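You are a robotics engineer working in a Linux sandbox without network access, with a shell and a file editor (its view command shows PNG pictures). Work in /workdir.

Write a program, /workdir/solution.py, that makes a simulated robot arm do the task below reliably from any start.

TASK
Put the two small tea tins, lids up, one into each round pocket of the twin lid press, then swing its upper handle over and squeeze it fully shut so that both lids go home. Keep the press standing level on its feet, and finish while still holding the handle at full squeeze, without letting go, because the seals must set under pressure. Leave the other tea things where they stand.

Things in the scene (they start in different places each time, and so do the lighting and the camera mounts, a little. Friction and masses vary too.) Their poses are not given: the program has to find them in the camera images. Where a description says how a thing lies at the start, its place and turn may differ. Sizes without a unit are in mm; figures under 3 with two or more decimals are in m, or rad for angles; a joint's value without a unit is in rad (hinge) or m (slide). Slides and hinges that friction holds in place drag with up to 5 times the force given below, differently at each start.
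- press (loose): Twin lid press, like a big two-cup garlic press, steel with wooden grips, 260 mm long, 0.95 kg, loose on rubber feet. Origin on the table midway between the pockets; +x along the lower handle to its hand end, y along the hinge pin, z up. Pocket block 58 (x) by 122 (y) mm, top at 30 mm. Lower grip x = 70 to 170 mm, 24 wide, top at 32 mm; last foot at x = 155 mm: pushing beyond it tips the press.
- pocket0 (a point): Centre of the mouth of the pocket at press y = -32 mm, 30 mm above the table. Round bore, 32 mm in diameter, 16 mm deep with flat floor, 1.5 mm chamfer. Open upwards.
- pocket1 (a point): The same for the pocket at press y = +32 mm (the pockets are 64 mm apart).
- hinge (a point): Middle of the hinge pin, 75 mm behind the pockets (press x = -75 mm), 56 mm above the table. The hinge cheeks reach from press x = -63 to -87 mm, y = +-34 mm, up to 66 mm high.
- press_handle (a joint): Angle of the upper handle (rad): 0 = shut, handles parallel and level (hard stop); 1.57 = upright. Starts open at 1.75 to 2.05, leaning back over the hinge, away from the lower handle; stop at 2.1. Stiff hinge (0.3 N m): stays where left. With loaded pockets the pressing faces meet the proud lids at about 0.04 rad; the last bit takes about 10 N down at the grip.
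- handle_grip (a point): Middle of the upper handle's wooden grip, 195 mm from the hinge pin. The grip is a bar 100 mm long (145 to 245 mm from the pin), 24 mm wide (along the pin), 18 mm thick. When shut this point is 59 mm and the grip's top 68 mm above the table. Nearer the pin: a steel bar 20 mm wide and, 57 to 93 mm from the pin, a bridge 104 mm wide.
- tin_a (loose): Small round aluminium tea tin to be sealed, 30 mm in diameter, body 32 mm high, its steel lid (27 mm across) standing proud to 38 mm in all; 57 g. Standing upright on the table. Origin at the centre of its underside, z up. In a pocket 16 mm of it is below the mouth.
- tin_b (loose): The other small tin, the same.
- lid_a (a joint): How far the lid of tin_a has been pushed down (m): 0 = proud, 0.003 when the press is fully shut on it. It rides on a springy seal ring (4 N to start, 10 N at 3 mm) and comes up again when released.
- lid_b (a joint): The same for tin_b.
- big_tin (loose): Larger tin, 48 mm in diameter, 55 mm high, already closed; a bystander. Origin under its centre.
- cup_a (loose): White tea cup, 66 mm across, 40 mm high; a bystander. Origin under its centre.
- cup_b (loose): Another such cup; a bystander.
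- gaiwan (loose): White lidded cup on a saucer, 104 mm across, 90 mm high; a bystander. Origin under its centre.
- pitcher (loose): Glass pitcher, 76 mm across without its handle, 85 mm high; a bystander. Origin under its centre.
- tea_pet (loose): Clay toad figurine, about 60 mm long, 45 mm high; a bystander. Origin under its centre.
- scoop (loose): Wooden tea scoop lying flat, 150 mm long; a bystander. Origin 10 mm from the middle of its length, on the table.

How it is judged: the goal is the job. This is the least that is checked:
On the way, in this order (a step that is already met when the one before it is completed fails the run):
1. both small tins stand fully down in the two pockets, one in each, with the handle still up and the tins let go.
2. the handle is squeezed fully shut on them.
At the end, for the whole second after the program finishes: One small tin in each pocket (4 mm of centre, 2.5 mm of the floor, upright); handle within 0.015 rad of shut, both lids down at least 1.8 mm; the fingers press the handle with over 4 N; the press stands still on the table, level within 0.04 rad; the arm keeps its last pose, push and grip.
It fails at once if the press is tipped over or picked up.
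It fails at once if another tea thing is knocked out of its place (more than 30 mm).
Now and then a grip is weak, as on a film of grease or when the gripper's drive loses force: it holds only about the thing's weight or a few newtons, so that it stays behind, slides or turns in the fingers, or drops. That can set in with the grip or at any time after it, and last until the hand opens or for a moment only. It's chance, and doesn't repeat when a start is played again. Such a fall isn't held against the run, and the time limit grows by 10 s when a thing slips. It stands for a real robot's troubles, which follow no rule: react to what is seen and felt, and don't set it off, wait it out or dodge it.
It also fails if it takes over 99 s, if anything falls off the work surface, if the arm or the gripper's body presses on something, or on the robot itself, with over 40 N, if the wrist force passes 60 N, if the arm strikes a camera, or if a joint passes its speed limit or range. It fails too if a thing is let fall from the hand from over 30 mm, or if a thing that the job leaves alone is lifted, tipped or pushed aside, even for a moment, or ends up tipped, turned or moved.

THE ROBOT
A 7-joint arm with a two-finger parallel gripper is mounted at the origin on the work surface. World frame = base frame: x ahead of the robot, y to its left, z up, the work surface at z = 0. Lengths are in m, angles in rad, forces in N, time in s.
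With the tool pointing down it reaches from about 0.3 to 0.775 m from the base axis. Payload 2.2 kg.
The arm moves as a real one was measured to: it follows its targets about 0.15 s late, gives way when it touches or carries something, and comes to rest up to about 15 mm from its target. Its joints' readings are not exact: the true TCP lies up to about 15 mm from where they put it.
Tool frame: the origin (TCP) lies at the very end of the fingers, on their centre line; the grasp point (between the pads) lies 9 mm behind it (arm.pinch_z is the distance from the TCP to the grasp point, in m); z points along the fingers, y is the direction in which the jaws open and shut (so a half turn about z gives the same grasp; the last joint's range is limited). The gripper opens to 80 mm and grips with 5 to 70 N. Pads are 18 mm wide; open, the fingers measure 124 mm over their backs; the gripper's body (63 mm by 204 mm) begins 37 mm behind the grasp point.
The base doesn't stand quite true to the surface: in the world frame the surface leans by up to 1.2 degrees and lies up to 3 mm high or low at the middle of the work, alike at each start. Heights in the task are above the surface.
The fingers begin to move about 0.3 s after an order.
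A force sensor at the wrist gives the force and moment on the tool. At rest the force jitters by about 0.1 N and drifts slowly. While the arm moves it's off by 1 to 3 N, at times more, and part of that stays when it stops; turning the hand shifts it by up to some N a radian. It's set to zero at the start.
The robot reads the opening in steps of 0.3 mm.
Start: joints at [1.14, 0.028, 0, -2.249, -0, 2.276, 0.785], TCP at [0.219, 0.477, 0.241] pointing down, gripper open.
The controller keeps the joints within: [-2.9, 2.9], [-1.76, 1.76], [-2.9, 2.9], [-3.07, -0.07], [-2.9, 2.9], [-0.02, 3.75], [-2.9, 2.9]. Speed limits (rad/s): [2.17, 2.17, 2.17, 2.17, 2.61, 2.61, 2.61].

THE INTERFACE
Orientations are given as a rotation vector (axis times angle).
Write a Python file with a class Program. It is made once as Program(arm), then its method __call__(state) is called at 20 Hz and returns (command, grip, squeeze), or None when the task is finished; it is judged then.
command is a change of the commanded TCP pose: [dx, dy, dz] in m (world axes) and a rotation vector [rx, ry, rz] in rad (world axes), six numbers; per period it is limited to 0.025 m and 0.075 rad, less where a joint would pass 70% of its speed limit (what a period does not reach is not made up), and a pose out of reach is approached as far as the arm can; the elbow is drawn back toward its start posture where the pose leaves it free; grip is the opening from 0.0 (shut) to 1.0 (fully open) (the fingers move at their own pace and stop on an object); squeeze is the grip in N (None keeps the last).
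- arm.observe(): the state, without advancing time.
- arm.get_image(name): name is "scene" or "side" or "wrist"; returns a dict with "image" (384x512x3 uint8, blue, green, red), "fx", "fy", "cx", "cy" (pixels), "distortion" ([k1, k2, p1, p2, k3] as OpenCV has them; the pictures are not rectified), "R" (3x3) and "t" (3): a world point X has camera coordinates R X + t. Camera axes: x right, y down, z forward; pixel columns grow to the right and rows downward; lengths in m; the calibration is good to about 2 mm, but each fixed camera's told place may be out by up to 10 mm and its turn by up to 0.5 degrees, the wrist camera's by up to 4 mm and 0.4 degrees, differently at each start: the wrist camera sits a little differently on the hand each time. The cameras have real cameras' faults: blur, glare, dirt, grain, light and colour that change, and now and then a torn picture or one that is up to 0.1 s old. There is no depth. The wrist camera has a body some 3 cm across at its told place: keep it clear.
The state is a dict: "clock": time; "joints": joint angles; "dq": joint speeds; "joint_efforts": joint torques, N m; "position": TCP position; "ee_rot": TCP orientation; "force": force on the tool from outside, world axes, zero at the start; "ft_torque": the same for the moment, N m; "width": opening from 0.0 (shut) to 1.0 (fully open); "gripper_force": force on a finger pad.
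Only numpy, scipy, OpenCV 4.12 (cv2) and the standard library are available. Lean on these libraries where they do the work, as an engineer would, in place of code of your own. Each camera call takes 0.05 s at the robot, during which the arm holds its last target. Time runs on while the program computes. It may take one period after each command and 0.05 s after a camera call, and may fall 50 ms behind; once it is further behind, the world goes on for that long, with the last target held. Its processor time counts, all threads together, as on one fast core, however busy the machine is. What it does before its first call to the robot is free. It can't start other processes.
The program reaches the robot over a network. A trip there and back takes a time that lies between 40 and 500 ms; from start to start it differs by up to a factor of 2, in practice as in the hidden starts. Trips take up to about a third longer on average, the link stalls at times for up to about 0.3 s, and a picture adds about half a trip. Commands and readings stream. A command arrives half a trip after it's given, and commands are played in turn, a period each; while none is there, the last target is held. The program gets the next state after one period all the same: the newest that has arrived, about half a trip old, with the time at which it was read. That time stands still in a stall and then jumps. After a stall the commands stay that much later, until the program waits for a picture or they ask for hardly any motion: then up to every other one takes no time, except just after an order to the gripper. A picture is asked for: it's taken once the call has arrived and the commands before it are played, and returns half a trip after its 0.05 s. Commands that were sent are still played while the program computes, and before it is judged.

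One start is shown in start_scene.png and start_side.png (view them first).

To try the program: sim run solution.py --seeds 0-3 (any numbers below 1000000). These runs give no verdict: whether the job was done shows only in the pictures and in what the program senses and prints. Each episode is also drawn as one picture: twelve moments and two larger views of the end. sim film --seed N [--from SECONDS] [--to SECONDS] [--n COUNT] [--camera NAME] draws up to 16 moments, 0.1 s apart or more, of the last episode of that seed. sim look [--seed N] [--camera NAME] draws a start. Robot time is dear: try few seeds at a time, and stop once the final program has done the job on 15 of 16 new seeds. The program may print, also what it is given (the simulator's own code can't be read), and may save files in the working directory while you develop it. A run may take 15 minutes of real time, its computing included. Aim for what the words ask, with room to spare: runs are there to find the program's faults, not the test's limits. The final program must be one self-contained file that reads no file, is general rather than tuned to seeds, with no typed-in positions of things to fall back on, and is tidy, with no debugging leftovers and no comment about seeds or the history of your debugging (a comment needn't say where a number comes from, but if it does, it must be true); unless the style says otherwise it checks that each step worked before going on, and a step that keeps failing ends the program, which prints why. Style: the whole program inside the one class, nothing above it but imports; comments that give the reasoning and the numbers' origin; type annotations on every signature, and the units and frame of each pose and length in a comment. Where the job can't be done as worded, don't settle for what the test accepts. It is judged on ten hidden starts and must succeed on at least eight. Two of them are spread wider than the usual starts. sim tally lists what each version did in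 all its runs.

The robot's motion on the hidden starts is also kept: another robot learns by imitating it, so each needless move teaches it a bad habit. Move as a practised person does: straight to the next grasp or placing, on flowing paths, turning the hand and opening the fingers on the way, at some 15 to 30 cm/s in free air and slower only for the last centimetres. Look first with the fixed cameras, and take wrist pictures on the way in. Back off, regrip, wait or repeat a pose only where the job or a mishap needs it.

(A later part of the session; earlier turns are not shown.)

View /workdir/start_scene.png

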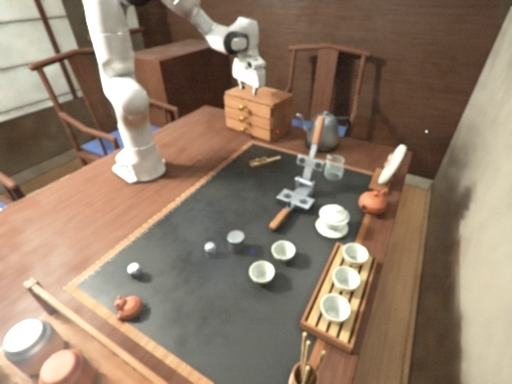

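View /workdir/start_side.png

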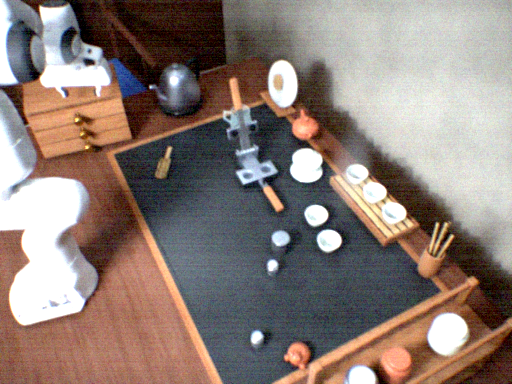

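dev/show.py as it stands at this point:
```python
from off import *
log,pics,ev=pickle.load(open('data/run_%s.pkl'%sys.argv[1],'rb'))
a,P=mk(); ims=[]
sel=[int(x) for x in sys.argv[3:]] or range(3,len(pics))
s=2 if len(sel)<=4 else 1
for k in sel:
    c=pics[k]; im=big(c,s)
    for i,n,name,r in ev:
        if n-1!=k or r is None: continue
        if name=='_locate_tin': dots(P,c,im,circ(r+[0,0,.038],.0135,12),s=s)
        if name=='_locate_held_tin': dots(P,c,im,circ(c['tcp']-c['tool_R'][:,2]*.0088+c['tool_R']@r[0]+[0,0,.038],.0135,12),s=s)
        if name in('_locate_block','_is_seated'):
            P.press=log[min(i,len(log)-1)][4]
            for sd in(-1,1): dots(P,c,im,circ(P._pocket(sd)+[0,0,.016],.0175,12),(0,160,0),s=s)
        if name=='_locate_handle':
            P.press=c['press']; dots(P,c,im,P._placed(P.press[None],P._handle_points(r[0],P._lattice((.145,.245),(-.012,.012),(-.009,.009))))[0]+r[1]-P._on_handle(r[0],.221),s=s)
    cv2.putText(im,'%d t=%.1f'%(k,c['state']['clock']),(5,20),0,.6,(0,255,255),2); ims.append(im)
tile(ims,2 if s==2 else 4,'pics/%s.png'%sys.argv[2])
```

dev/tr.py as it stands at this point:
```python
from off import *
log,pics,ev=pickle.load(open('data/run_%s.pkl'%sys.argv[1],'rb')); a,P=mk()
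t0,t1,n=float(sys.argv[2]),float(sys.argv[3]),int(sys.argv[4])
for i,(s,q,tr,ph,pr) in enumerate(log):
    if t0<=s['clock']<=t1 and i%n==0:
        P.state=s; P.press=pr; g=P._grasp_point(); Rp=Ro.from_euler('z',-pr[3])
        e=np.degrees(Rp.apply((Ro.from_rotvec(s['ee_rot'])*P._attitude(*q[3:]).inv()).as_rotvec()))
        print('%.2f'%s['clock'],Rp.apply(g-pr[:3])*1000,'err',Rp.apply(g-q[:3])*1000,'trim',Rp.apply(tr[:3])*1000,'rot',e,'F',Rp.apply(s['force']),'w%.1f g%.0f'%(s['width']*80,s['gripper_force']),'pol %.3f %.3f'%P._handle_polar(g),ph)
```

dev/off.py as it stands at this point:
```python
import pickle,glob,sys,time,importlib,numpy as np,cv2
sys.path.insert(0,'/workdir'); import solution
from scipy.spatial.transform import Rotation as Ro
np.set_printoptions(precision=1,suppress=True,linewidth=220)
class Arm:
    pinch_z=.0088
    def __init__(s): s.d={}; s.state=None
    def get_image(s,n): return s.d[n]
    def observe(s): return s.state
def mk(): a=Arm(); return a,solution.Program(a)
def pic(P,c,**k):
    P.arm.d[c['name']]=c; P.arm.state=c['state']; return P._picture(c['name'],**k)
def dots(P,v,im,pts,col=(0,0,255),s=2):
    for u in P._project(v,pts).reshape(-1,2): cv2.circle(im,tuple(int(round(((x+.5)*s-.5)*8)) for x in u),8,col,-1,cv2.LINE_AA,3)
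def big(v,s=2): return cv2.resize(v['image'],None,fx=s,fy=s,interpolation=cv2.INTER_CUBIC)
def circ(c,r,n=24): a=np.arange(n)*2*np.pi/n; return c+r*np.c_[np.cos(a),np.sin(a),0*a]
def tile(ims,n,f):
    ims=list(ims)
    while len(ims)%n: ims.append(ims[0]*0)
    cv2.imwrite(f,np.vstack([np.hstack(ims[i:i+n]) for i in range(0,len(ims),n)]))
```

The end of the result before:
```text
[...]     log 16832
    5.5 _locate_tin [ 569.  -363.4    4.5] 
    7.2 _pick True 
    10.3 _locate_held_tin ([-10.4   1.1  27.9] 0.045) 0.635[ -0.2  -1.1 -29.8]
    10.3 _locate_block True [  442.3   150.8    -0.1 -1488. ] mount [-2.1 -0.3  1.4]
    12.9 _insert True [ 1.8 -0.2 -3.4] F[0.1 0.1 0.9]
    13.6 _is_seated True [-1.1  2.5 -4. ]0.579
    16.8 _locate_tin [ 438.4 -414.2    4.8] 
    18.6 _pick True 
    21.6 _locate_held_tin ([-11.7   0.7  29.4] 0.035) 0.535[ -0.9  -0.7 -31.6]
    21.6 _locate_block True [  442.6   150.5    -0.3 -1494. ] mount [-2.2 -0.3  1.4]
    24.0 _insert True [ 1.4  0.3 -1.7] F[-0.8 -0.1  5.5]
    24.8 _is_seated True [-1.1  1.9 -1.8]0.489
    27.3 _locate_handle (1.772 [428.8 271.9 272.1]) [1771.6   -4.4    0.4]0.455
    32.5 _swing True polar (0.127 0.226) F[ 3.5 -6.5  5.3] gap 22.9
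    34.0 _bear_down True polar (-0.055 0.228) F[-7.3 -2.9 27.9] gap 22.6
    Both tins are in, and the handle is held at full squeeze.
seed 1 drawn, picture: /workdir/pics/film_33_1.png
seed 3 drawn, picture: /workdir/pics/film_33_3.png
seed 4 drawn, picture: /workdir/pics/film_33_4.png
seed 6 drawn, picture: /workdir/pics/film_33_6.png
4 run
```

```bash
cd /workdir; python3 dev/show.py 16828 a 6 7 8 12 ; python3 dev/tr.py 16828 22 23.6 1 | cut -c1-140; echo;python3 dev/tr.py 16828 25.5 26.6 2 | cut -c1-140; echo; python3 dev/tr.py 16824 28.3 35 3 | cut -c1-170
```

View /workdir/pics/a.png

View /workdir/pics/film_33_4.png

```text
22.02 [-2.3 27.7 66. ] err [-1.8 -3.4  3.8] trim [1.2 2.5 1.2] rot [-1.3  0.1  0.6] F [-0.3  0.4 -0.7] w28.0 g45 pol 0.096 0.073 _place//_in
22.08 [-2.3 27.9 65.4] err [-1.8 -3.2  3.8] trim [1.4 2.9 1.1] rot [-1.3  0.   0.6] F [-0.1  0.7 -0.7] w28.0 g45 pol 0.088 0.073 _place//_in
22.13 [-2.  28.  65.1] err [-1.5 -3.1  3.9] trim [1.5 3.2 1.1] rot [-1.2 -0.   0.5] F [-0.2  0.7 -0.8] w28.0 g45 pol 0.083 0.074 _place//_in
22.18 [-1.5 28.2 64.8] err [-1.1 -2.9  4.2] trim [1.6 3.6 1.1] rot [-1.2 -0.   0.4] F [-0.2  0.6 -0.6] w28.0 g45 pol 0.079 0.074 _place//_in
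22.23 [-1.  28.3 64.6] err [-0.5 -2.8  4.4] trim [1.7 3.9 1. ] rot [-1.2 -0.1  0.3] F [ 0.1  0.6 -0.5] w28.0 g45 pol 0.075 0.074 _place//_in
22.28 [-0.5 28.5 64.2] err [-0.1 -2.6  4.6] trim [1.7 4.2 1. ] rot [-1.1 -0.1  0.2] F [ 0.2  0.5 -0.3] w28.0 g45 pol 0.070 0.075 _place//_in
22.33 [-0.2 28.8 63.7] err [ 0.3 -2.3  4.6] trim [1.6 4.5 0.9] rot [-1.1 -0.1  0.1] F [ 0.   0.4 -0.2] w28.0 g45 pol 0.063 0.075 _place//_in
22.38 [-0.1 29.1 63.2] err [ 0.4 -2.   4.5] trim [1.6 4.8 0.9] rot [-1.1 -0.   0. ] F [ 0.1  0.3 -0.4] w28.0 g45 pol 0.056 0.075 _place//_in
22.43 [-0.2 29.4 62.5] err [ 0.3 -1.7  4.4] trim [1.6 5.  0.9] rot [-1.  -0.  -0.1] F [ 0.2  0.5 -0.4] w28.0 g45 pol 0.047 0.075 _place//_in
22.48 [-0.4 29.7 61.9] err [ 0.  -1.4  4.2] trim [1.6 5.2 0.8] rot [-1.  -0.  -0.1] F [ 0.2  0.3 -0.4] w28.0 g45 pol 0.038 0.075 _place//_in
22.53 [-0.7 30.1 61.2] err [-0.3 -1.   4. ] trim [1.6 5.3 0.8] rot [-0.9 -0.  -0.2] F [-0.1  0.5 -0.5] w28.0 g45 pol 0.029 0.074 _place//_in
22.58 [-1.  30.4 60.5] err [-0.6 -0.8  3.9] trim [1.6 5.4 0.7] rot [-0.9 -0.  -0.2] F [-0.1  0.8 -0.2] w28.0 g45 pol 0.021 0.074 _place//_in
22.63 [-1.2 30.6 59.9] err [-0.7 -0.5  4.5] trim [1.7 5.5 0.7] rot [-0.9 -0.  -0.2] F [-0.1  0.3 -0.3] w28.0 g45 pol 0.013 0.074 _place//_in
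22.68 [-1.3 30.7 59.4] err [-0.8 -0.3  5.2] trim [1.8 5.6 0.7] rot [-0.9 -0.  -0.3] F [ 0.   0.5 -0.3] w28.0 g45 pol 0.005 0.074 _place//_in
22.73 [-1.2 30.8 59. ] err [-0.8 -0.2  6.1] trim [1.9 5.7 0.7] rot [-0.8 -0.1 -0.3] F [ 0.1  0.5 -0.5] w28.0 g45 pol -0.000 0.074 _place//_i
22.78 [-1.  30.8 58.4] err [-0.6 -0.2  6.8] trim [1.9 5.8 0.7] rot [-0.8 -0.1 -0.4] F [-0.2  0.5 -0.3] w28.0 g45 pol -0.008 0.074 _place//_i
22.83 [-0.8 30.8 57.9] err [-0.4 -0.3  7.4] trim [2.1 6.  0.6] rot [-0.8 -0.1 -0.5] F [-0.1  0.6 -0.2] w28.0 g45 pol -0.015 0.074 _place//_i
22.88 [-0.6 30.7 57.1] err [-0.1 -0.3  7.9] trim [2.1 6.  0.6] rot [-0.8 -0.1 -0.5] F [-0.1  0.6 -0. ] w28.0 g45 pol -0.026 0.074 _place//_i
22.93 [-0.5 30.8 56.7] err [-0.  -0.3  8.8] trim [2.1 6.  0.6] rot [-0.8 -0.  -0.6] F [-0.1  0.8  2.4] w28.0 g45 pol -0.031 0.074 _place//_i
22.98 [-0.4 31.1 56.5] err [ 0.1 -0.1  9.8] trim [2.1 6.  0.6] rot [-0.7 -0.  -0.7] F [-0.   1.4  0.5] w28.0 g45 pol -0.034 0.075 _place//_i
23.03 [-0.4 31.3 55.5] err [ 0.1  0.  10.1] trim [2.1 6.  0.6] rot [-0.7 -0.1 -0.8] F [-0.1  1.2 -0.1] w28.0 g45 pol -0.046 0.075 _place//_i
23.08 [-0.5 31.3 53.9] err [ 0.  -0.   9.8] trim [2.1 6.  0.6] rot [-0.7 -0.1 -0.8] F [-0.2  1.6 -0.4] w28.0 g45 pol -0.068 0.075 _place//_i
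23.13 [-0.5 31.6 52.2] err [-0.   0.2  0. ] trim [2.1 6.  0.6] rot [-0.6 -0.1 -0.9] F [ 0.1 -1.7  5. ] w28.0 g45 pol -0.091 0.075 _place//_i
23.18 [-0.1 32.2 51.8] err [ 0.4  0.8 -2.4] trim [2.1 5.9 0.6] rot [-0.5 -0.2 -0.9] F [ 0.5 -0.2  3.4] w28.0 g45 pol -0.096 0.075 _place/_gl
23.23 [ 0.3 32.3 51.6] err [ 0.7  0.9 -6.6] trim [2.  5.7 0.4] rot [-0.4 -0.2 -0.9] F [ 0.5 -0.5  3.8] w28.0 g45 pol -0.098 0.075 _place/_gl
23.28 [ 0.7 32.4 51.4] err [  0.4   1.  -12.7] trim [1.9 5.7 0.3] rot [-0.4 -0.2 -0.9] F [ 0.3 -0.6  3.5] w28.0 g45 pol -0.100 0.076 _place/
23.33 [ 0.9 32.6 51.7] err [ -0.4   1.1 -18.4] trim [1.8 5.6 0.3] rot [-0.4 -0.2 -1. ] F [-0.3 -0.   0. ] w28.0 g45 pol -0.096 0.076 _place/
23.38 [ 0.8 33.  52. ] err [ -2.1   1.5 -23.8] trim [1.7 5.5 0.3] rot [-0.3 -0.2 -1. ] F [-0.   0.3 -0.5] w28.0 g45 pol -0.092 0.076 _place/
23.43 [ 0.8 33.7 52.6] err [ -4.5   2.  -28.8] trim [1.7 5.4 0.3] rot [-0.2 -0.2 -1. ] F [-1.  -0.3 -0.9] w28.0 g45 pol -0.085 0.076 _place/
23.48 [ 0.6 34.5 53.5] err [ -7.    2.7 -32.3] trim [1.6 5.3 0.3] rot [-0.2 -0.2 -0.9] F [-2.3 -4.3 -2.2] w28.0 g45 pol -0.072 0.076 _place/
23.53 [ 0.5 34.7 55.1] err [ -9.2   2.8 -33.9] trim [1.5 5.2 0.4] rot [-0.1 -0.2 -0.9] F [-2.6 -5.  -3. ] w28.0 g45 pol -0.051 0.075 _place/
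23.58 [ 0.9 34.7 58.1] err [-10.4   2.8 -33.2] trim [1.5 5.  0.4] rot [-0.1 -0.3 -0.8] F [-3.2 -3.3 -3.1] w28.0 g45 pol -0.012 0.076 _place/

25.58 [-1.7 28.2 62.9] err [-1.  -2.9  6.8] trim [0.6 2.6 3.9] rot [-0.7  0.3 -0.1] F [-0.1  0.5 -0.6] w28.0 g45 pol 0.054 0.074 _place//_in
25.68 [-1.5 28.5 62.3] err [-0.9 -2.6  7.2] trim [0.8 3.2 3.7] rot [-0.6  0.2 -0.1] F [ 0.1  0.5 -0.5] w28.0 g45 pol 0.046 0.074 _place//_in
25.78 [-1.4 28.6 61.3] err [-0.8 -2.5  7.2] trim [1.  3.8 3.5] rot [-0.5  0.2 -0.1] F [-0.1  0.5 -0.6] w28.0 g45 pol 0.032 0.074 _place//_in
25.88 [-1.4 28.8 60. ] err [-0.8 -2.3  7.6] trim [1.1 4.3 3.3] rot [-0.4  0.2 -0.1] F [-0.1  0.6 -0.7] w28.0 g45 pol 0.014 0.074 _place//_in
25.98 [-1.4 29.1 58.7] err [-0.8 -2.   8.8] trim [1.3 4.7 3.2] rot [-0.3  0.2 -0.1] F [-0.2  0.4 -0.6] w28.0 g45 pol -0.004 0.074 _place//_i
26.08 [-1.4 29.6 57.4] err [-0.8 -1.6 10. ] trim [1.6 5.6 2.9] rot [-0.3  0.2 -0.1] F [ 0.2  0.8 -0.4] w28.0 g45 pol -0.022 0.074 _place//_i
26.18 [-1.2 30.2 56.6] err [-0.5 -1.  11.7] trim [1.6 5.6 2.9] rot [-0.2  0.2 -0.1] F [-0.3  0.2  1.7] w28.0 g45 pol -0.033 0.074 _place//_i
26.28 [-1.  30.5 56.2] err [-0.5 -0.6  0. ] trim [1.6 5.6 2.9] rot [-0.2  0.2 -0.1] F [-0.1 -0.8  4.8] w28.0 g45 pol -0.038 0.074 _place//_i
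26.38 [-0.9 30.9 55.2] err [-0.5 -0.2 -7. ] trim [1.7 5.6 2.1] rot [-0.1  0.2 -0.1] F [0.2 1.2 0.4] w28.0 g45 pol -0.051 0.074 _place/_glide
26.48 [-0.7 31.3 52.1] err [ -2.2   0.1 -22. ] trim [1.8 5.6 2.1] rot [ 0.   0.2 -0.1] F [-0.4  0.1 -2.3] w28.0 g45 pol -0.093 0.074 _place/
26.58 [ 0.6 33.9 54.8] err [ -5.2   2.3 -29.8] trim [1.7 5.5 2.1] rot [ 0.4 -0.  -0.2] F [-0.9 -1.4 -1.1] w28.0 g45 pol -0.055 0.076 _place/

28.43 [-154.3   -3.5  257.4] err [-1.8  2.1 -0.9] trim [ 1.4 -1.9  2. ] rot [ 0.  -0.9 -0.3] F [ 0.  -0.9  1.2] w27.0 g1 pol 1.932 0.216 _take_handle/_close
28.58 [-154.4   -4.2  257.4] err [-3.   1.4  0.9] trim [ 1.4 -1.9  2. ] rot [ 0.1 -0.9 -0.4] F [-0.1 -0.7 -0.3] w23.5 g60 pol 1.932 0.216 /_swing
28.73 [-154.3   -4.6  257.4] err [-7.9  1.2  5.7] trim [ 1.4 -1.9  2. ] rot [ 0.2 -1.8 -0.4] F [-0.1 -0.5 -0.3] w23.5 g60 pol 1.932 0.216 /_swing
28.88 [-154.2   -4.6  257.2] err [-13.7   1.4   4.4] trim [ 1.4 -1.9  2. ] rot [ 0.3 -3.2 -0.6] F [-1.8 -1.3  4.3] w23.5 g60 pol 1.932 0.216 /_swing
29.03 [-153.9   -4.9  257.1] err [-23.    1.2   1.6] trim [ 1.4 -1.9  2. ] rot [ 0.5 -5.  -0.8] F [-5.1 -0.6  6.1] w23.5 g60 pol 1.931 0.216 /_swing
29.18 [-150.    -4.7  258.6] err [-33.1   1.7  -0.4] trim [ 1.4 -1.9  2. ] rot [ 0.7 -7.6 -1. ] F [-5.  -1.8  6.6] w23.5 g60 pol 1.912 0.216 /_swing
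29.33 [-140.2   -3.3  261.8] err [-38.6   3.7   0.3] trim [ 1.4 -1.9  2. ] rot [ 0.5 -9.4 -1.1] F [-3.7 -2.9  7.1] w23.5 g60 pol 1.864 0.216 /_swing
29.48 [-124.9   -1.1  266.1] err [-38.7   6.4   2.8] trim [ 1.4 -1.9  2. ] rot [ 0.1 -9.9 -1.4] F [-4.2 -2.1  7.5] w23.5 g60 pol 1.790 0.216 /_swing
29.63 [-107.7   -1.3  269.2] err [-37.1   6.8   5.6] trim [ 1.4 -1.9  2. ] rot [-0.1 -9.8 -1.3] F [-3.6 -2.1  7.6] w23.5 g60 pol 1.709 0.216 /_swing
29.78 [-90.6  -2.4 270.8] err [-35.5   6.    7.9] trim [ 1.4 -1.9  2. ] rot [-0.2 -7.8 -1.1] F [-1.7 -0.8  8.6] w23.5 g60 pol 1.629 0.215 /_swing
29.93 [-73.2  -3.3 271.1] err [-33.6   5.3  10. ] trim [ 1.4 -1.9  2. ] rot [-0.2 -3.  -1. ] F [-1.2 -1.1  8.6] w23.5 g60 pol 1.548 0.215 /_swing
30.08 [-56.2  -4.1 270.1] err [-33.2   4.6  12.8] trim [ 1.4 -1.9  2. ] rot [-0.  -0.5 -0.8] F [-4.2  0.4  5.2] w23.5 g60 pol 1.469 0.215 /_swing
30.23 [-46.6  -4.1 268.9] err [-43.3   4.3  18.5] trim [ 1.4 -1.9  2. ] rot [ 0.2  3.1 -0.9] F [-6.9  0.8  5.9] w23.5 g60 pol 1.424 0.215 /_swing
30.38 [-32.9  -4.  266. ] err [-49.4   4.4  24.6] trim [ 1.4 -1.9  2. ] rot [ 0.3  5.8 -1. ] F [-6.9 -0.7  7. ] w23.5 g60 pol 1.359 0.214 /_swing
30.53 [-13.7  -4.  260.6] err [-49.1   4.6  30. ] trim [ 1.4 -1.9  2. ] rot [ 0.5  7.2 -1.4] F [-4.  -1.7  9.7] w23.5 g60 pol 1.266 0.214 /_swing
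30.68 [  7.5  -4.2 252.6] err [-45.7   4.8  34.3] trim [ 1.4 -1.9  2. ] rot [ 1.   7.6 -1.1] F [-2.9 -2.6 11.4] w23.5 g60 pol 1.160 0.213 /_swing
30.83 [ 29.   -4.2 242.2] err [-40.9   5.2  37.7] trim [ 1.4 -1.9  2. ] rot [ 1.3  7.7 -0.7] F [-1.1 -2.  13. ] w23.2 g60 pol 1.047 0.213 /_swing
30.98 [ 49.8  -4.2 229.5] err [-35.3   5.2  40.8] trim [ 1.4 -1.9  2. ] rot [ 1.2  7.5 -0.7] F [ 0.  -0.4 11.2] w23.2 g60 pol 0.933 0.214 /_swing
31.13 [ 69.   -4.9 215.6] err [-28.6   3.6  44.7] trim [ 1.4 -1.9  2. ] rot [ 0.9  7.2 -0.6] F [-2.4  4.9  8. ] w23.2 g60 pol 0.823 0.215 /_swing
31.28 [ 86.   -4.6 200.1] err [-22.7   2.8  47.9] trim [ 1.4 -1.9  2. ] rot [ 0.8  7.  -0.6] F [1.2 5.  9.3] w22.9 g60 pol 0.716 0.216 /_swing
31.43 [101.8  -4.1 182.2] err [-16.3   2.4  49.7] trim [ 1.4 -1.9  2. ] rot [ 0.7  6.8 -0.7] F [3.1 3.8 8.7] w22.9 g60 pol 0.606 0.217 /_swing
31.58 [115.8  -3.7 162.6] err [-10.1   1.9  50.6] trim [ 1.4 -1.9  2. ] rot [ 0.5  6.5 -0.8] F [5.2 3.9 7.9] w22.9 g60 pol 0.496 0.219 /_swing
31.73 [127.3  -3.3 142. ] err [-3.6  1.5 47.3] trim [ 1.4 -1.9  2. ] rot [ 0.2  5.1 -0.8] F [5.8 3.  8.1] w22.6 g60 pol 0.388 0.220 /_swing
31.88 [136.1  -3.2 120.9] err [ 2.2  0.6 39. ] trim [ 1.4 -1.9  2. ] rot [ 0.2  2.4 -0.9] F [5.3 5.3 6.3] w22.6 g60 pol 0.285 0.221 /_swing
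32.03 [141.1  -3.6 102.4] err [ 5.  -1.  30.1] trim [ 1.4 -1.9  2. ] rot [ 0.2  1.  -1. ] F [6.1 4.4 6.9] w22.6 g60 pol 0.198 0.221 /_swing
32.18 [143.9  -3.3  89.4] err [ 6.3 -1.6 24. ] trim [ 1.4 -1.9  2. ] rot [ 0.2  0.8 -1.1] F [5.8 4.  6. ] w22.6 g60 pol 0.138 0.221 /_swing
32.33 [145.4  -3.1  80.7] err [ 6.8 -2.  20.6] trim [ 1.4 -1.9  2. ] rot [ 0.2  0.7 -1.2] F [6.1 3.7 6.3] w22.6 g70 pol 0.098 0.222 /_bear_down
32.48 [146.2  -3.   74.6] err [ 6.8 -2.3 19.8] trim [ 1.4 -1.9  2. ] rot [ 0.2  0.6 -1.3] F [6.2 2.7 6.1] w22.6 g70 pol 0.071 0.222 /_bear_down
32.63 [146.8  -2.9  69.7] err [ 6.4 -2.6 20.1] trim [ 1.4 -1.9  2. ] rot [ 0.2  0.5 -1.3] F [6.  2.4 6.5] w22.6 g70 pol 0.048 0.222 /_bear_down
32.78 [147.3  -2.8  64.6] err [ 6.1 -2.9 20.3] trim [ 1.4 -1.9  2. ] rot [ 0.2  0.5 -1.4] F [5.6 2.2 6.8] w22.6 g70 pol 0.025 0.222 /_bear_down
32.93 [147.7  -2.6  59.2] err [ 5.8 -3.1 20.1] trim [ 1.4 -1.9  2. ] rot [ 0.2  0.5 -1.4] F [5.7 2.  5.5] w22.6 g70 pol 0.001 0.223 /_bear_down
33.08 [147.9  -2.5  53.7] err [ 5.4 -3.2 19.8] trim [ 1.4 -1.9  2. ] rot [ 0.2  0.4 -1.4] F [5.2 1.1 7.8] w22.6 g70 pol -0.024 0.223 /_bear_down
33.23 [148.1  -2.4  50. ] err [ 4.9 -3.3 21.5] trim [ 1.4 -1.9  2. ] rot [ 0.2  0.4 -1.4] F [4.4 0.7 9.2] w22.6 g70 pol -0.040 0.223 /_bear_down
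33.38 [148.2  -2.3  46.9] err [ 4.5 -3.3 23.6] trim [ 1.4 -1.9  2. ] rot [ 0.3  0.4 -1.4] F [ 3.5  0.5 10.1] w22.6 g70 pol -0.054 0.223 /_bear_down
33.53 [148.2  -2.2  43.1] err [ 4.1 -3.  23.4] trim [ 1.4 -1.9  2. ] rot [ 0.3  0.4 -1.4] F [ 5.5 -4.4 24.8] w22.3 g70 pol -0.071 0.224 /_bear_down
33.68 [148.2  -2.2  43.1] err [ 3.3 -2.1 24.9] trim [ 1.4 -1.9  2. ] rot [ 0.3  0.4 -1.4] F [ 5.7 -5.6 21.6] w22.3 g70 pol -0.071 0.224 /_bear_down
33.83 [148.2  -2.2  43.1] err [ 2.5 -1.3 26.3] trim [ 1.4 -1.9  2. ] rot [ 0.3  0.4 -1.4] F [ 5.2 -5.2 22.6] w22.3 g70 pol -0.071 0.224 /_bear_down
33.98 [148.3  -2.3  43. ] err [ 1.9 -0.7 27.2] trim [ 1.4 -1.9  2. ] rot [ 0.3  0.4 -1.4] F [ 4.5 -4.7 23.7] w22.3 g70 pol -0.072 0.224 /_bear_down
34.13 [148.3  -2.3  43. ] err [ 1.4 -0.1 27.9] trim [ 1.4 -1.9  2. ] rot [ 0.3  0.4 -1.4] F [ 4.1 -4.4 24.5] w22.3 g70 pol -0.072 0.224 /_bear_down
```

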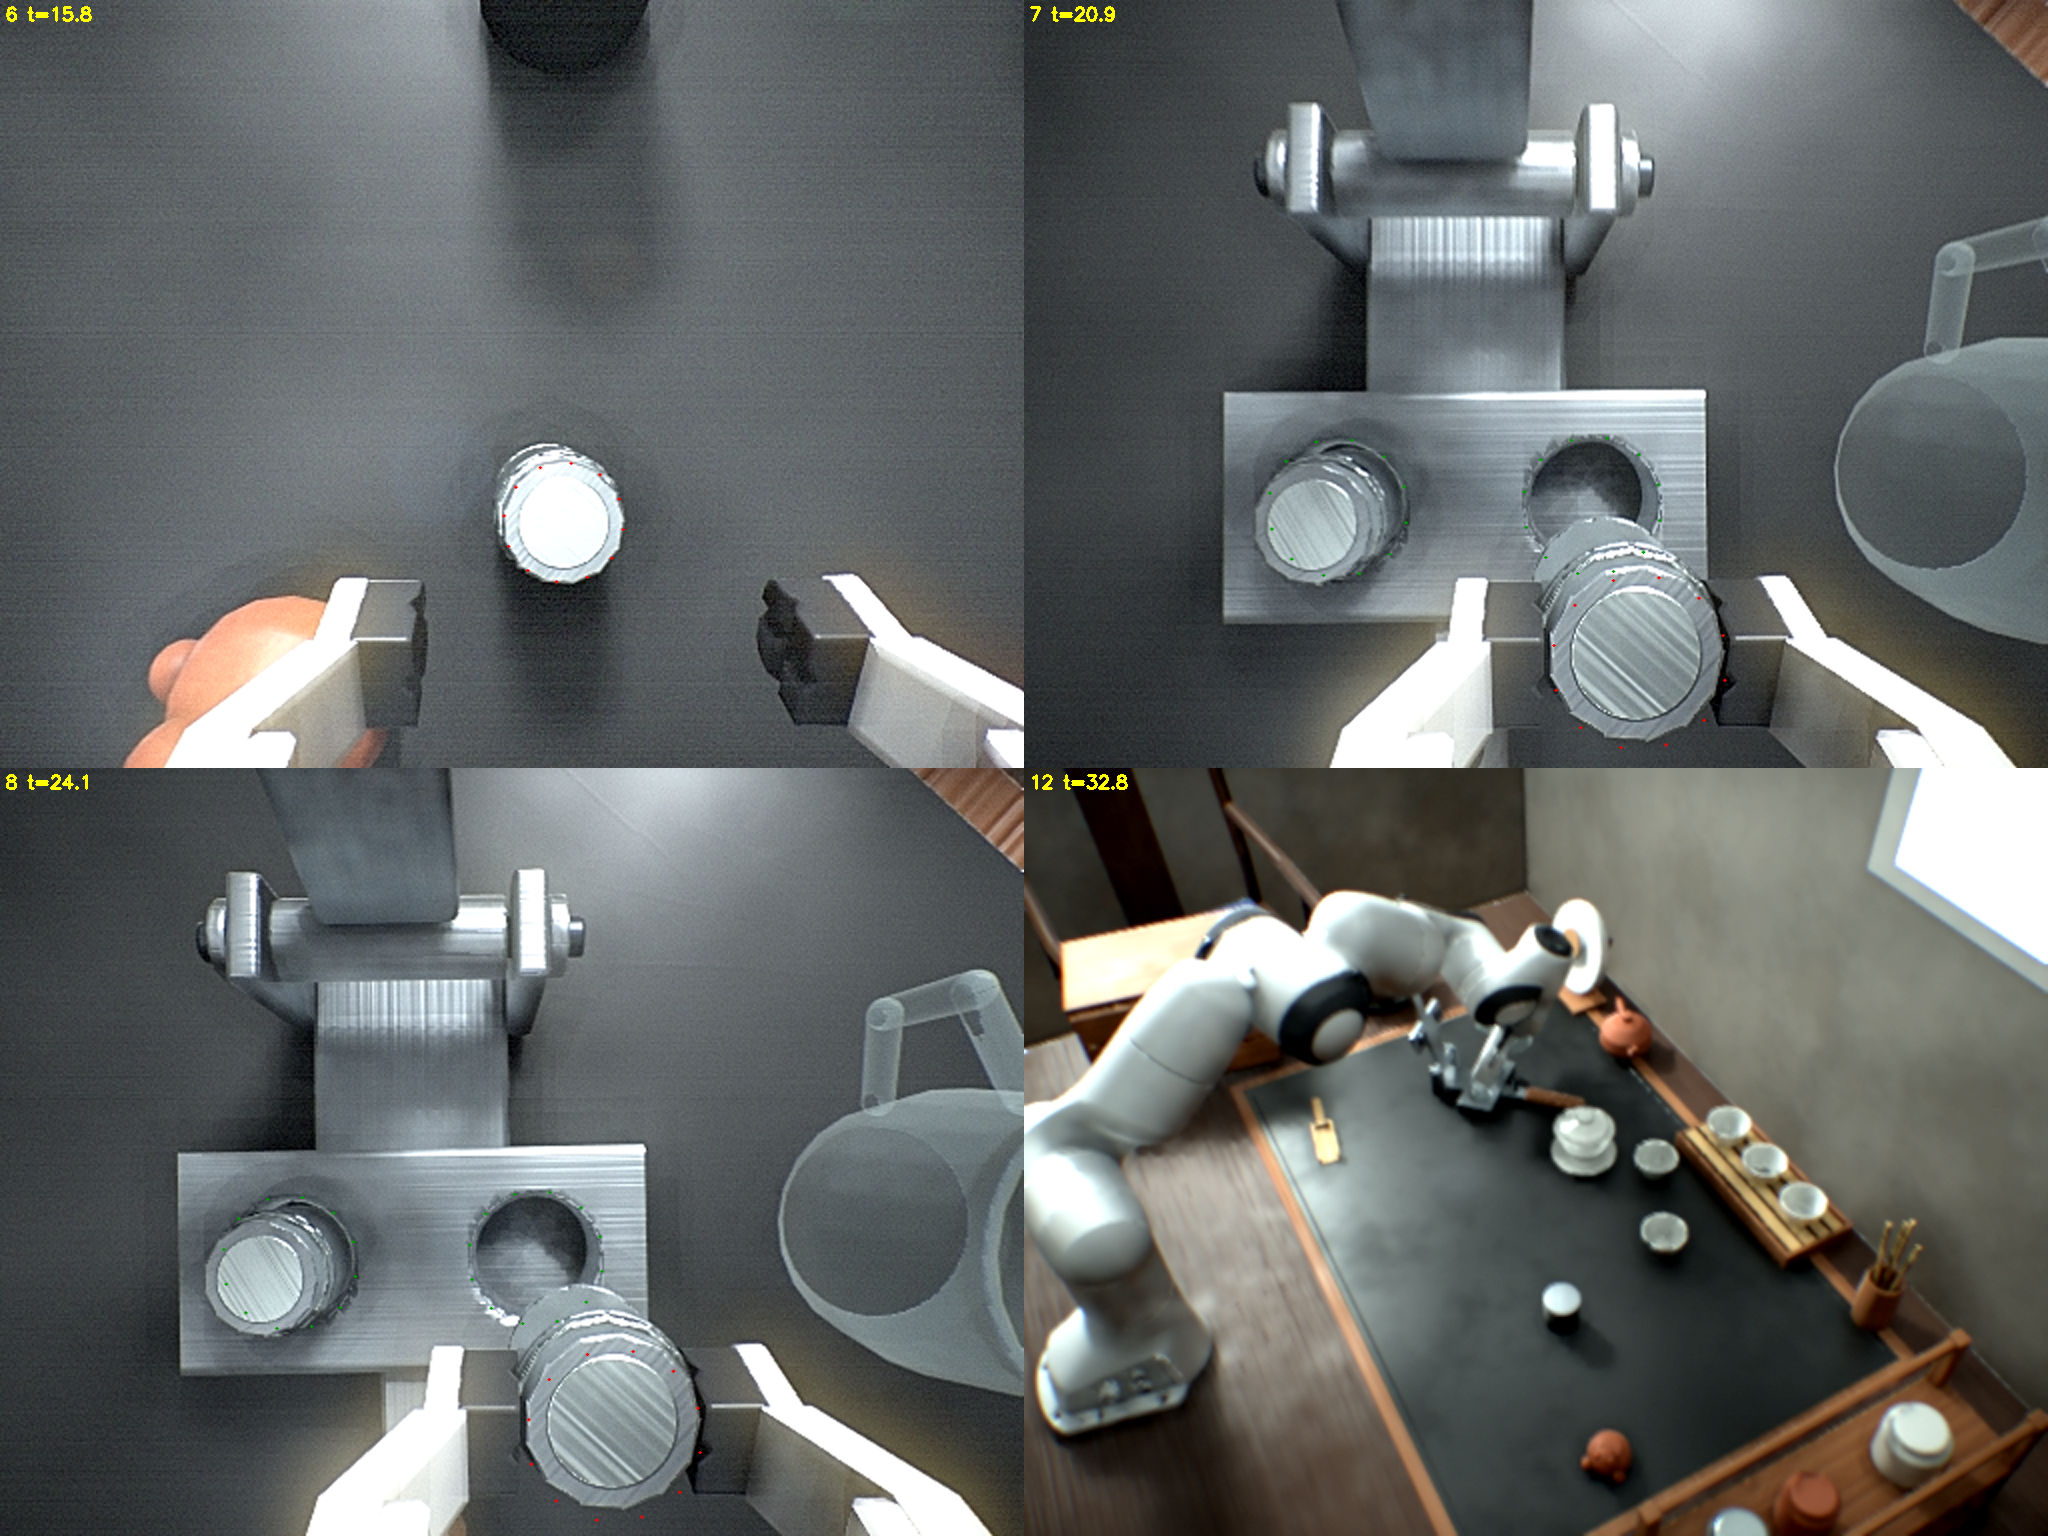

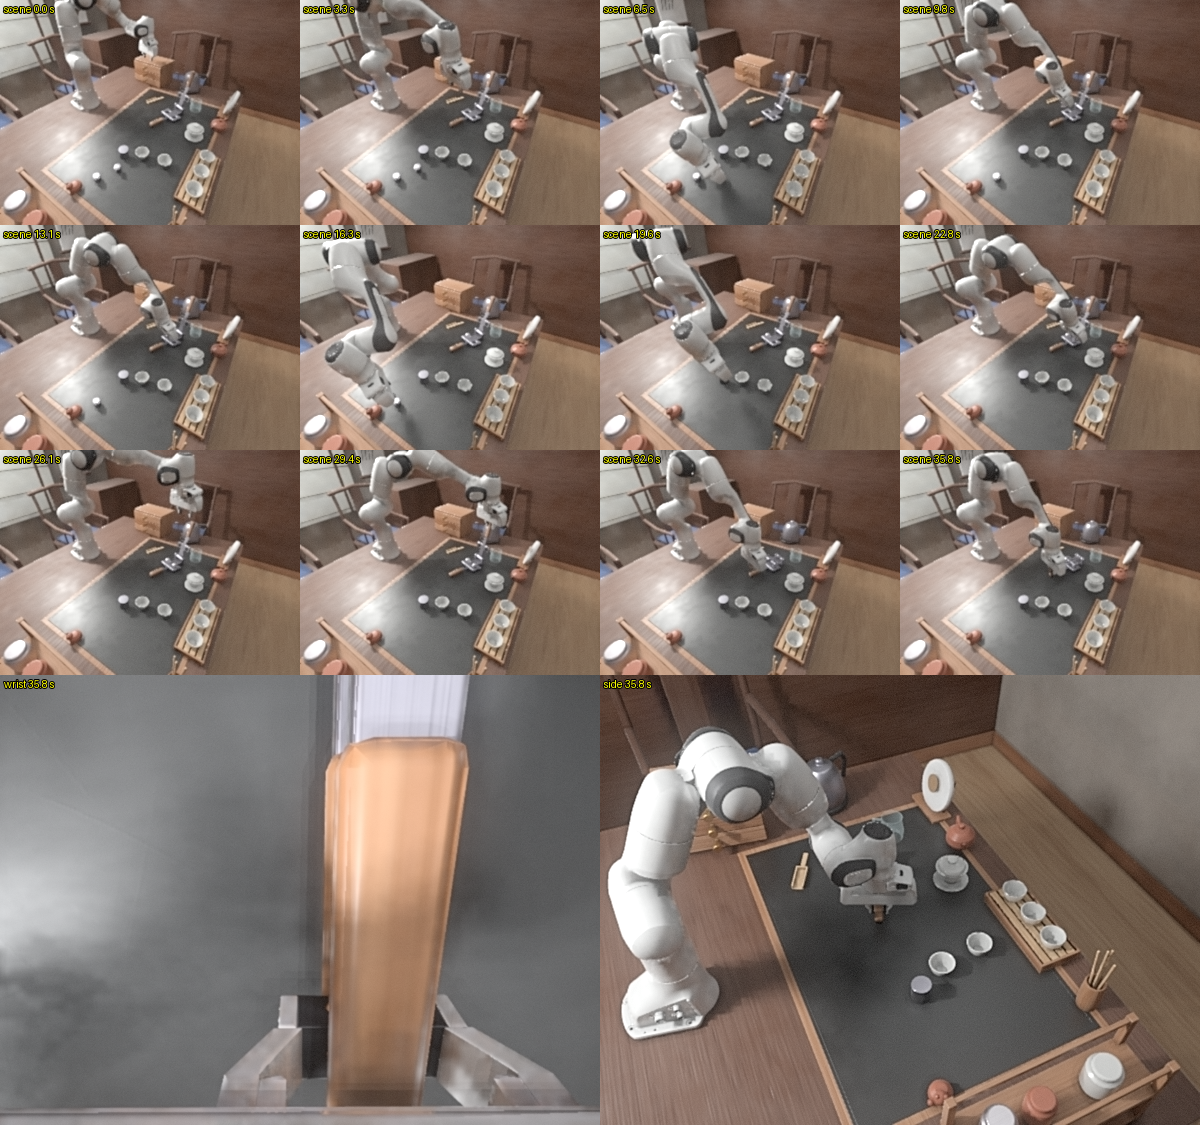

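```bash
cd /workdir; cat > dev/t4.py <<'E'
from off import *
ims=[]
fs=sorted(glob.glob('data/snap*'))
for k in (0,5,6,7,17,2,16,4):
    d=pickle.load(open(fs[k],'rb')); a,P=mk(); a.d=d; a.state=d['state']; P._survey()
    y=P._clear_yaw(P._pocket(1),P._facing(),.45); print(k,P.cost)
    c=P.press; area=(c[0]-.2,c[0]+.25,c[1]-.2,c[1]+.3)
    row=[]
    for v in P.fixed:
        v['col']=v['image'].astype('f')
        row.append(P._plan(v,'col',.075,area,.1)); row.append(np.dstack([P._plan(v,'thing',.075,area,.1)*255]*3))
    ims.append(np.hstack([r[::-1,::-1] for r in row]).clip(0,255).astype('u1'))
tile(ims,2,'pics/a.png')
a,P=mk(); ims=[]
for r in '16824 16825 16832 12571'.split():
    log,pics,ev=pickle.load(open('data/run_%s.pkl'%r,'rb')); c=pics[-2]; P.press=c['press']
    im=cv2.GaussianBlur(c['image'].astype('f'),(0,0),.7); c['orange']=(im[...,2]-im[...,0])/(im.mean(2)+20)
    g=c['tcp']-c['tool_R'][:,2]*.0088; x=P._locate_handle(c,P._handle_polar(g)[0]+.02); print(r,P.hfit*1000,P.hscore,P._handle_polar(g),(x[1]-g)*1000)
    im=big(c,1); dots(P,c,im,P._placed(P.press[None],P._handle_points(x[0],P._lattice((.145,.17,.2,.22),(-.012,.012),(-.009,.009))))[0]+x[1]-P._on_handle(x[0],.221),s=1); ims.append(im)
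tile(ims,4,'pics/b.png')
E
python3 dev/t4.py
```

View /workdir/pics/a.png

View /workdir/pics/b.png

```text
0 [0.9 0.7 0.6 1.  0.3 0.2 0.6 1.  1.4 5.5 8.8]
5 [ 5.   7.8 10.4 13.1 14.2 15.  15.6 16.5 14.9 13.5 11.8]
6 [1.2 1.7 1.6 0.9 0.5 0.2 0.3 0.4 0.6 0.7 0.9]
7 [0.9 0.9 1.6 2.3 3.2 3.3 3.2 2.5 2.4 0.7 0.9]
17 [0.9 0.7 0.5 0.4 0.2 0.5 1.6 2.9 4.9 5.9 7.3]
2 [1.3 1.2 1.  0.6 0.6 0.3 0.5 0.5 0.7 0.7 0.9]
16 [3.3 4.5 5.5 6.4 5.9 5.8 5.2 4.5 3.4 2.6 0.9]
4 [0.9 0.7 0.8 1.3 2.2 2.8 4.2 5.  4.6 4.2 3.5]
16824 [-56.1   1.   -1. ] 0.32147537713050844 (-0.07207788077638423, 0.2237011245516414) [4.4 1.9 3.8]
16825 [-28.8   1.   -0.4] 0.29077600088882444 (-0.06984179648423991, 0.22246039308082344) [3.1 0.1 9.2]
16832 [-41.8   1.6  -1.6] 0.3803936178951263 (-0.054584723134669735, 0.22758682633165847) [2.5 8.3 3.3]
12571 [12.8  3.   2.6] 0.3826699092273712 (-0.03357328895706446, 0.22672411117536206) [-0.   3.2 10.5]
```

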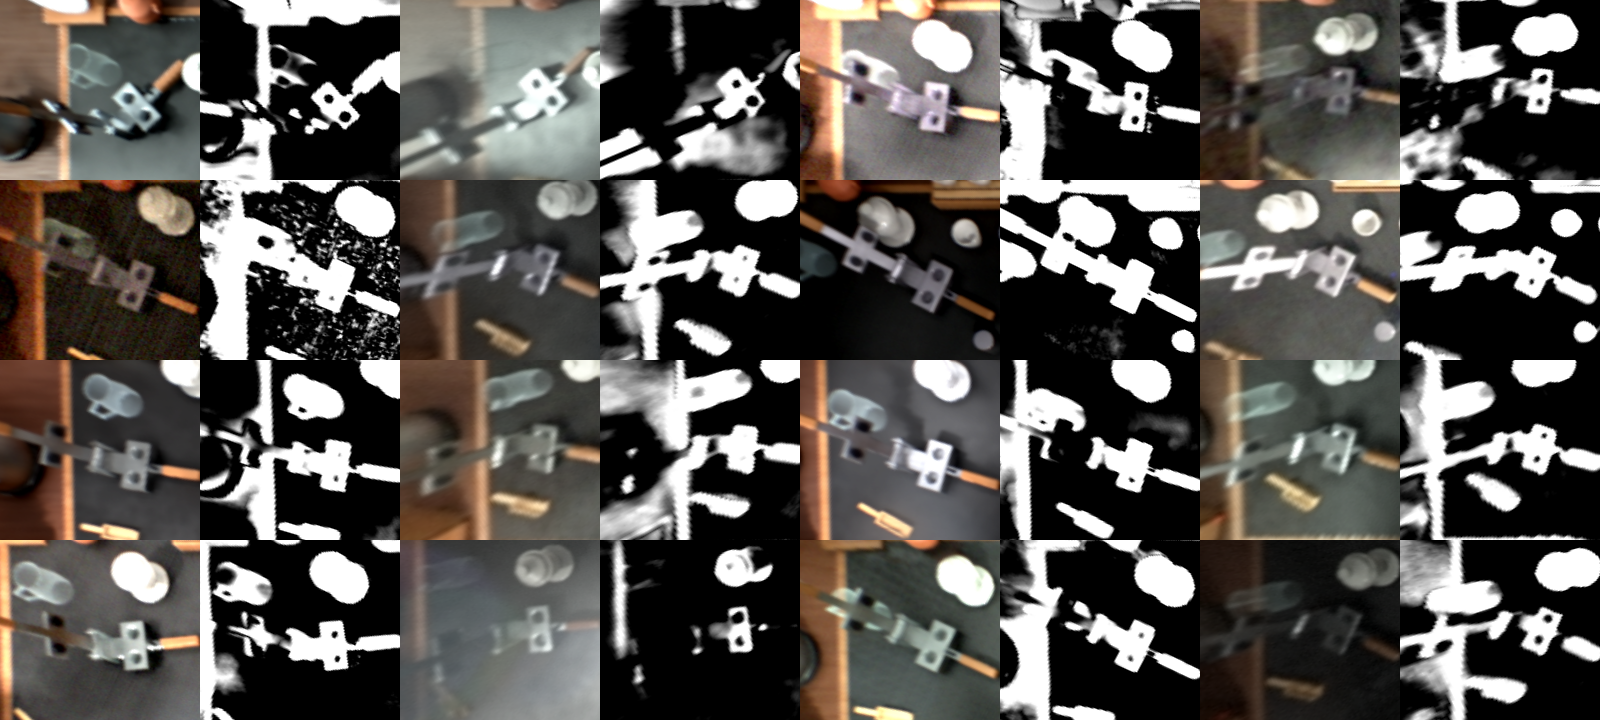

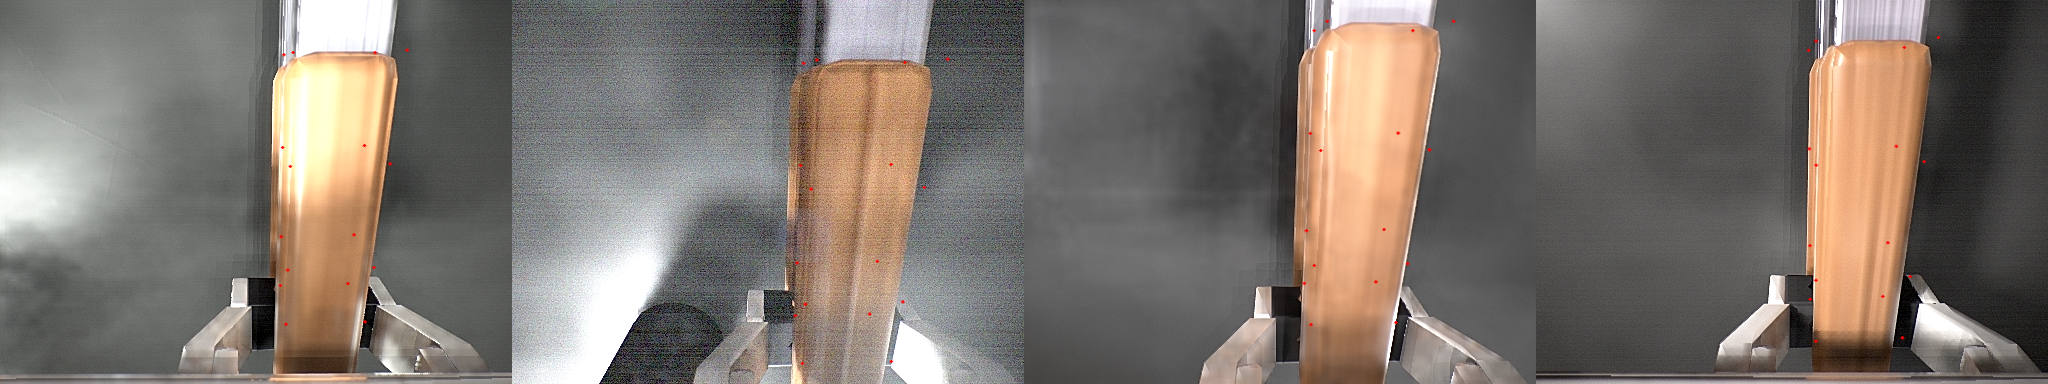

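```bash
cd /workdir; cat > dev/t5.py <<'E'
from off import *
ims=[]
fs=sorted(glob.glob('data/snap*'))
for k,f in enumerate(fs):
    d=pickle.load(open(f,'rb')); a,P=mk(); a.d=d; a.state=d['state']; P._survey(); t=time.process_time()
    A=P.AREA; S=[]
    for v in P.fixed:
        im=cv2.GaussianBlur(v['image'].astype('f'),(0,0),.7); v['green']=(im[...,1]-im[...,2])/(v['grey']+20)
        g=P._plan(v,'green',0,A,1); lo=np.median(g); v['green']=np.clip(v['green']-lo,-0.03,.15)
        disc=cv2.getStructuringElement(cv2.MORPH_ELLIPSE,(29,29)).astype('f'); 
        s=0
        for z in(.0,.04,.08):
            p=P._plan(v,'green',z,A,1); s=s+cv2.filter2D(p,-1,disc/disc.sum())-cv2.blur(p,(55,55))
        S.append(s/3)
    r=[P._peaks(s,A,2,41) for s in(S[0],S[1],S[0]+.5*S[1])]
    print(k,[(np.round(p[0]*1000),np.round(v*1000)) for p,v in r],'rel',P._in_press(np.r_[r[2][0][0],0])*1000,'%.3f'%(time.process_time()-t))
    s=P.fixed[0]; im=big(s,3); c=np.r_[r[2][0][0],0]; dots(P,s,im,circ(c,.038,12),s=3); dots(P,s,im,circ(c+[0,0,.085],.038,12),(0,255,0),s=3); ims.append(im[260:540,560:860])
tile(ims,5,'pics/a.png')
E
python3 dev/t5.py | sed 's/array//g'
```

View /workdir/pics/a.png

```text
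0 [(([ 482., -280.]), ([15., 15.], dtype=float32)), (([ 342., -195.]), ([12., 10.], dtype=float32)), (([710., 315.]), ([17., 15.], dtype=float32))] rel [ -3.4 141.3   0. ] 0.053
1 [(([672., 277.]), ([51., 12.], dtype=float32)), (([668., 260.]), ([27., 12.], dtype=float32)), (([672., 277.]), ([63., 14.], dtype=float32))] rel [-118.7  245.7    0. ] 0.052
2 [(([680., 328.]), ([32.,  9.], dtype=float32)), (([682., 292.]), ([21., 10.], dtype=float32)), (([678., 325.]), ([41., 11.], dtype=float32))] rel [-212.3   84.8    0. ] 0.051
3 [(([702., 272.]), ([20., 10.], dtype=float32)), (([692., 280.]), ([21., 16.], dtype=float32)), (([700., 272.]), ([30., 10.], dtype=float32))] rel [-389.4   -5.6    0. ] 0.050
4 [(([782.,  12.]), ([12., 12.], dtype=float32)), (([678., 280.]), ([20., 17.], dtype=float32)), (([680., 345.]), ([16., 14.], dtype=float32))] rel [-193.9   35.     0. ] 0.049
5 [(([755., 140.]), ([17., 15.], dtype=float32)), (([ 838., -500.]), ([17., 15.], dtype=float32)), (([768., 147.]), ([17., 16.], dtype=float32))] rel [  3.8 171.4   0. ] 0.049
6 [(([690., 325.]), ([55., 30.], dtype=float32)), (([695., 285.]), ([24., 11.], dtype=float32)), (([690., 322.]), ([66., 28.], dtype=float32))] rel [-187.9   50.6    0. ] 0.048
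7 [(([690., 300.]), ([66., 17.], dtype=float32)), (([685., 282.]), ([37., 15.], dtype=float32)), (([688., 298.]), ([82., 19.], dtype=float32))] rel [-311.3  -71.9    0. ] 0.051
8 [(([710., 300.]), ([27., 24.], dtype=float32)), (([718., 250.]), ([19., 14.], dtype=float32)), (([710., 300.]), ([35., 24.], dtype=float32))] rel [-149.2  266.5    0. ] 0.049
9 [(([350.,  35.]), ([27., 24.], dtype=float32)), (([680., 290.]), ([22., 10.], dtype=float32)), (([665., 340.]), ([30., 28.], dtype=float32))] rel [-360.  -65.    0.] 0.049
10 [(([738., 320.]), ([30., 11.], dtype=float32)), (([740., 282.]), ([21., 10.], dtype=float32)), (([735., 318.]), ([39., 12.], dtype=float32))] rel [-340.    26.4    0. ] 0.050
11 [(([645., 312.]), ([16., 10.], dtype=float32)), (([655., 280.]), ([18., 10.], dtype=float32)), (([645., 312.]), ([24., 12.], dtype=float32))] rel [-394.2  103.     0. ] 0.052
12 [(([645.,  60.]), ([16., 16.], dtype=float32)), (([ 355., -440.]), ([12., 11.], dtype=float32)), (([645.,  60.]), ([20., 17.], dtype=float32))] rel [76.8 55.2  0. ] 0.052
13 [(([702., 348.]), ([24., 23.], dtype=float32)), (([715., 280.]), ([19., 19.], dtype=float32)), (([702., 345.]), ([32., 24.], dtype=float32))] rel [-216.5  198.6    0. ] 0.052
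14 [(([722., 322.]), ([21., 10.], dtype=float32)), (([740., 260.]), ([12., 12.], dtype=float32)), (([722., 322.]), ([25., 13.], dtype=float32))] rel [-92.4 212.7   0. ] 0.052
15 [(([775., 345.]), ([18., 13.], dtype=float32)), (([520., 258.]), ([19., 16.], dtype=float32)), (([775., 348.]), ([18., 18.], dtype=float32))] rel [-292.5  164.     0. ] 0.052
16 [(([722., 302.]), ([31., 24.], dtype=float32)), (([597., 498.]), ([19., 15.], dtype=float32)), (([722., 302.]), ([29., 24.], dtype=float32))] rel [-208.9  174.8    0. ] 0.053
17 [(([720., 292.]), ([46., 12.], dtype=float32)), (([718., 277.]), ([28., 12.], dtype=float32)), (([720., 290.]), ([59., 15.], dtype=float32))] rel [-72.1 166.4   0. ] 0.054
18 [(([838.,  83.]), ([17., 13.], dtype=float32)), (([480., 332.]), ([13., 12.], dtype=float32)), (([838.,  83.]), ([18., 17.], dtype=float32))] rel [-179.2  311.6    0. ] 0.048
19 [(([665., 340.]), ([33., 21.], dtype=float32)), (([672., 355.]), ([19., 18.], dtype=float32)), (([665., 353.]), ([41., 21.], dtype=float32))] rel [-299.4  122.9    0. ] 0.046
```

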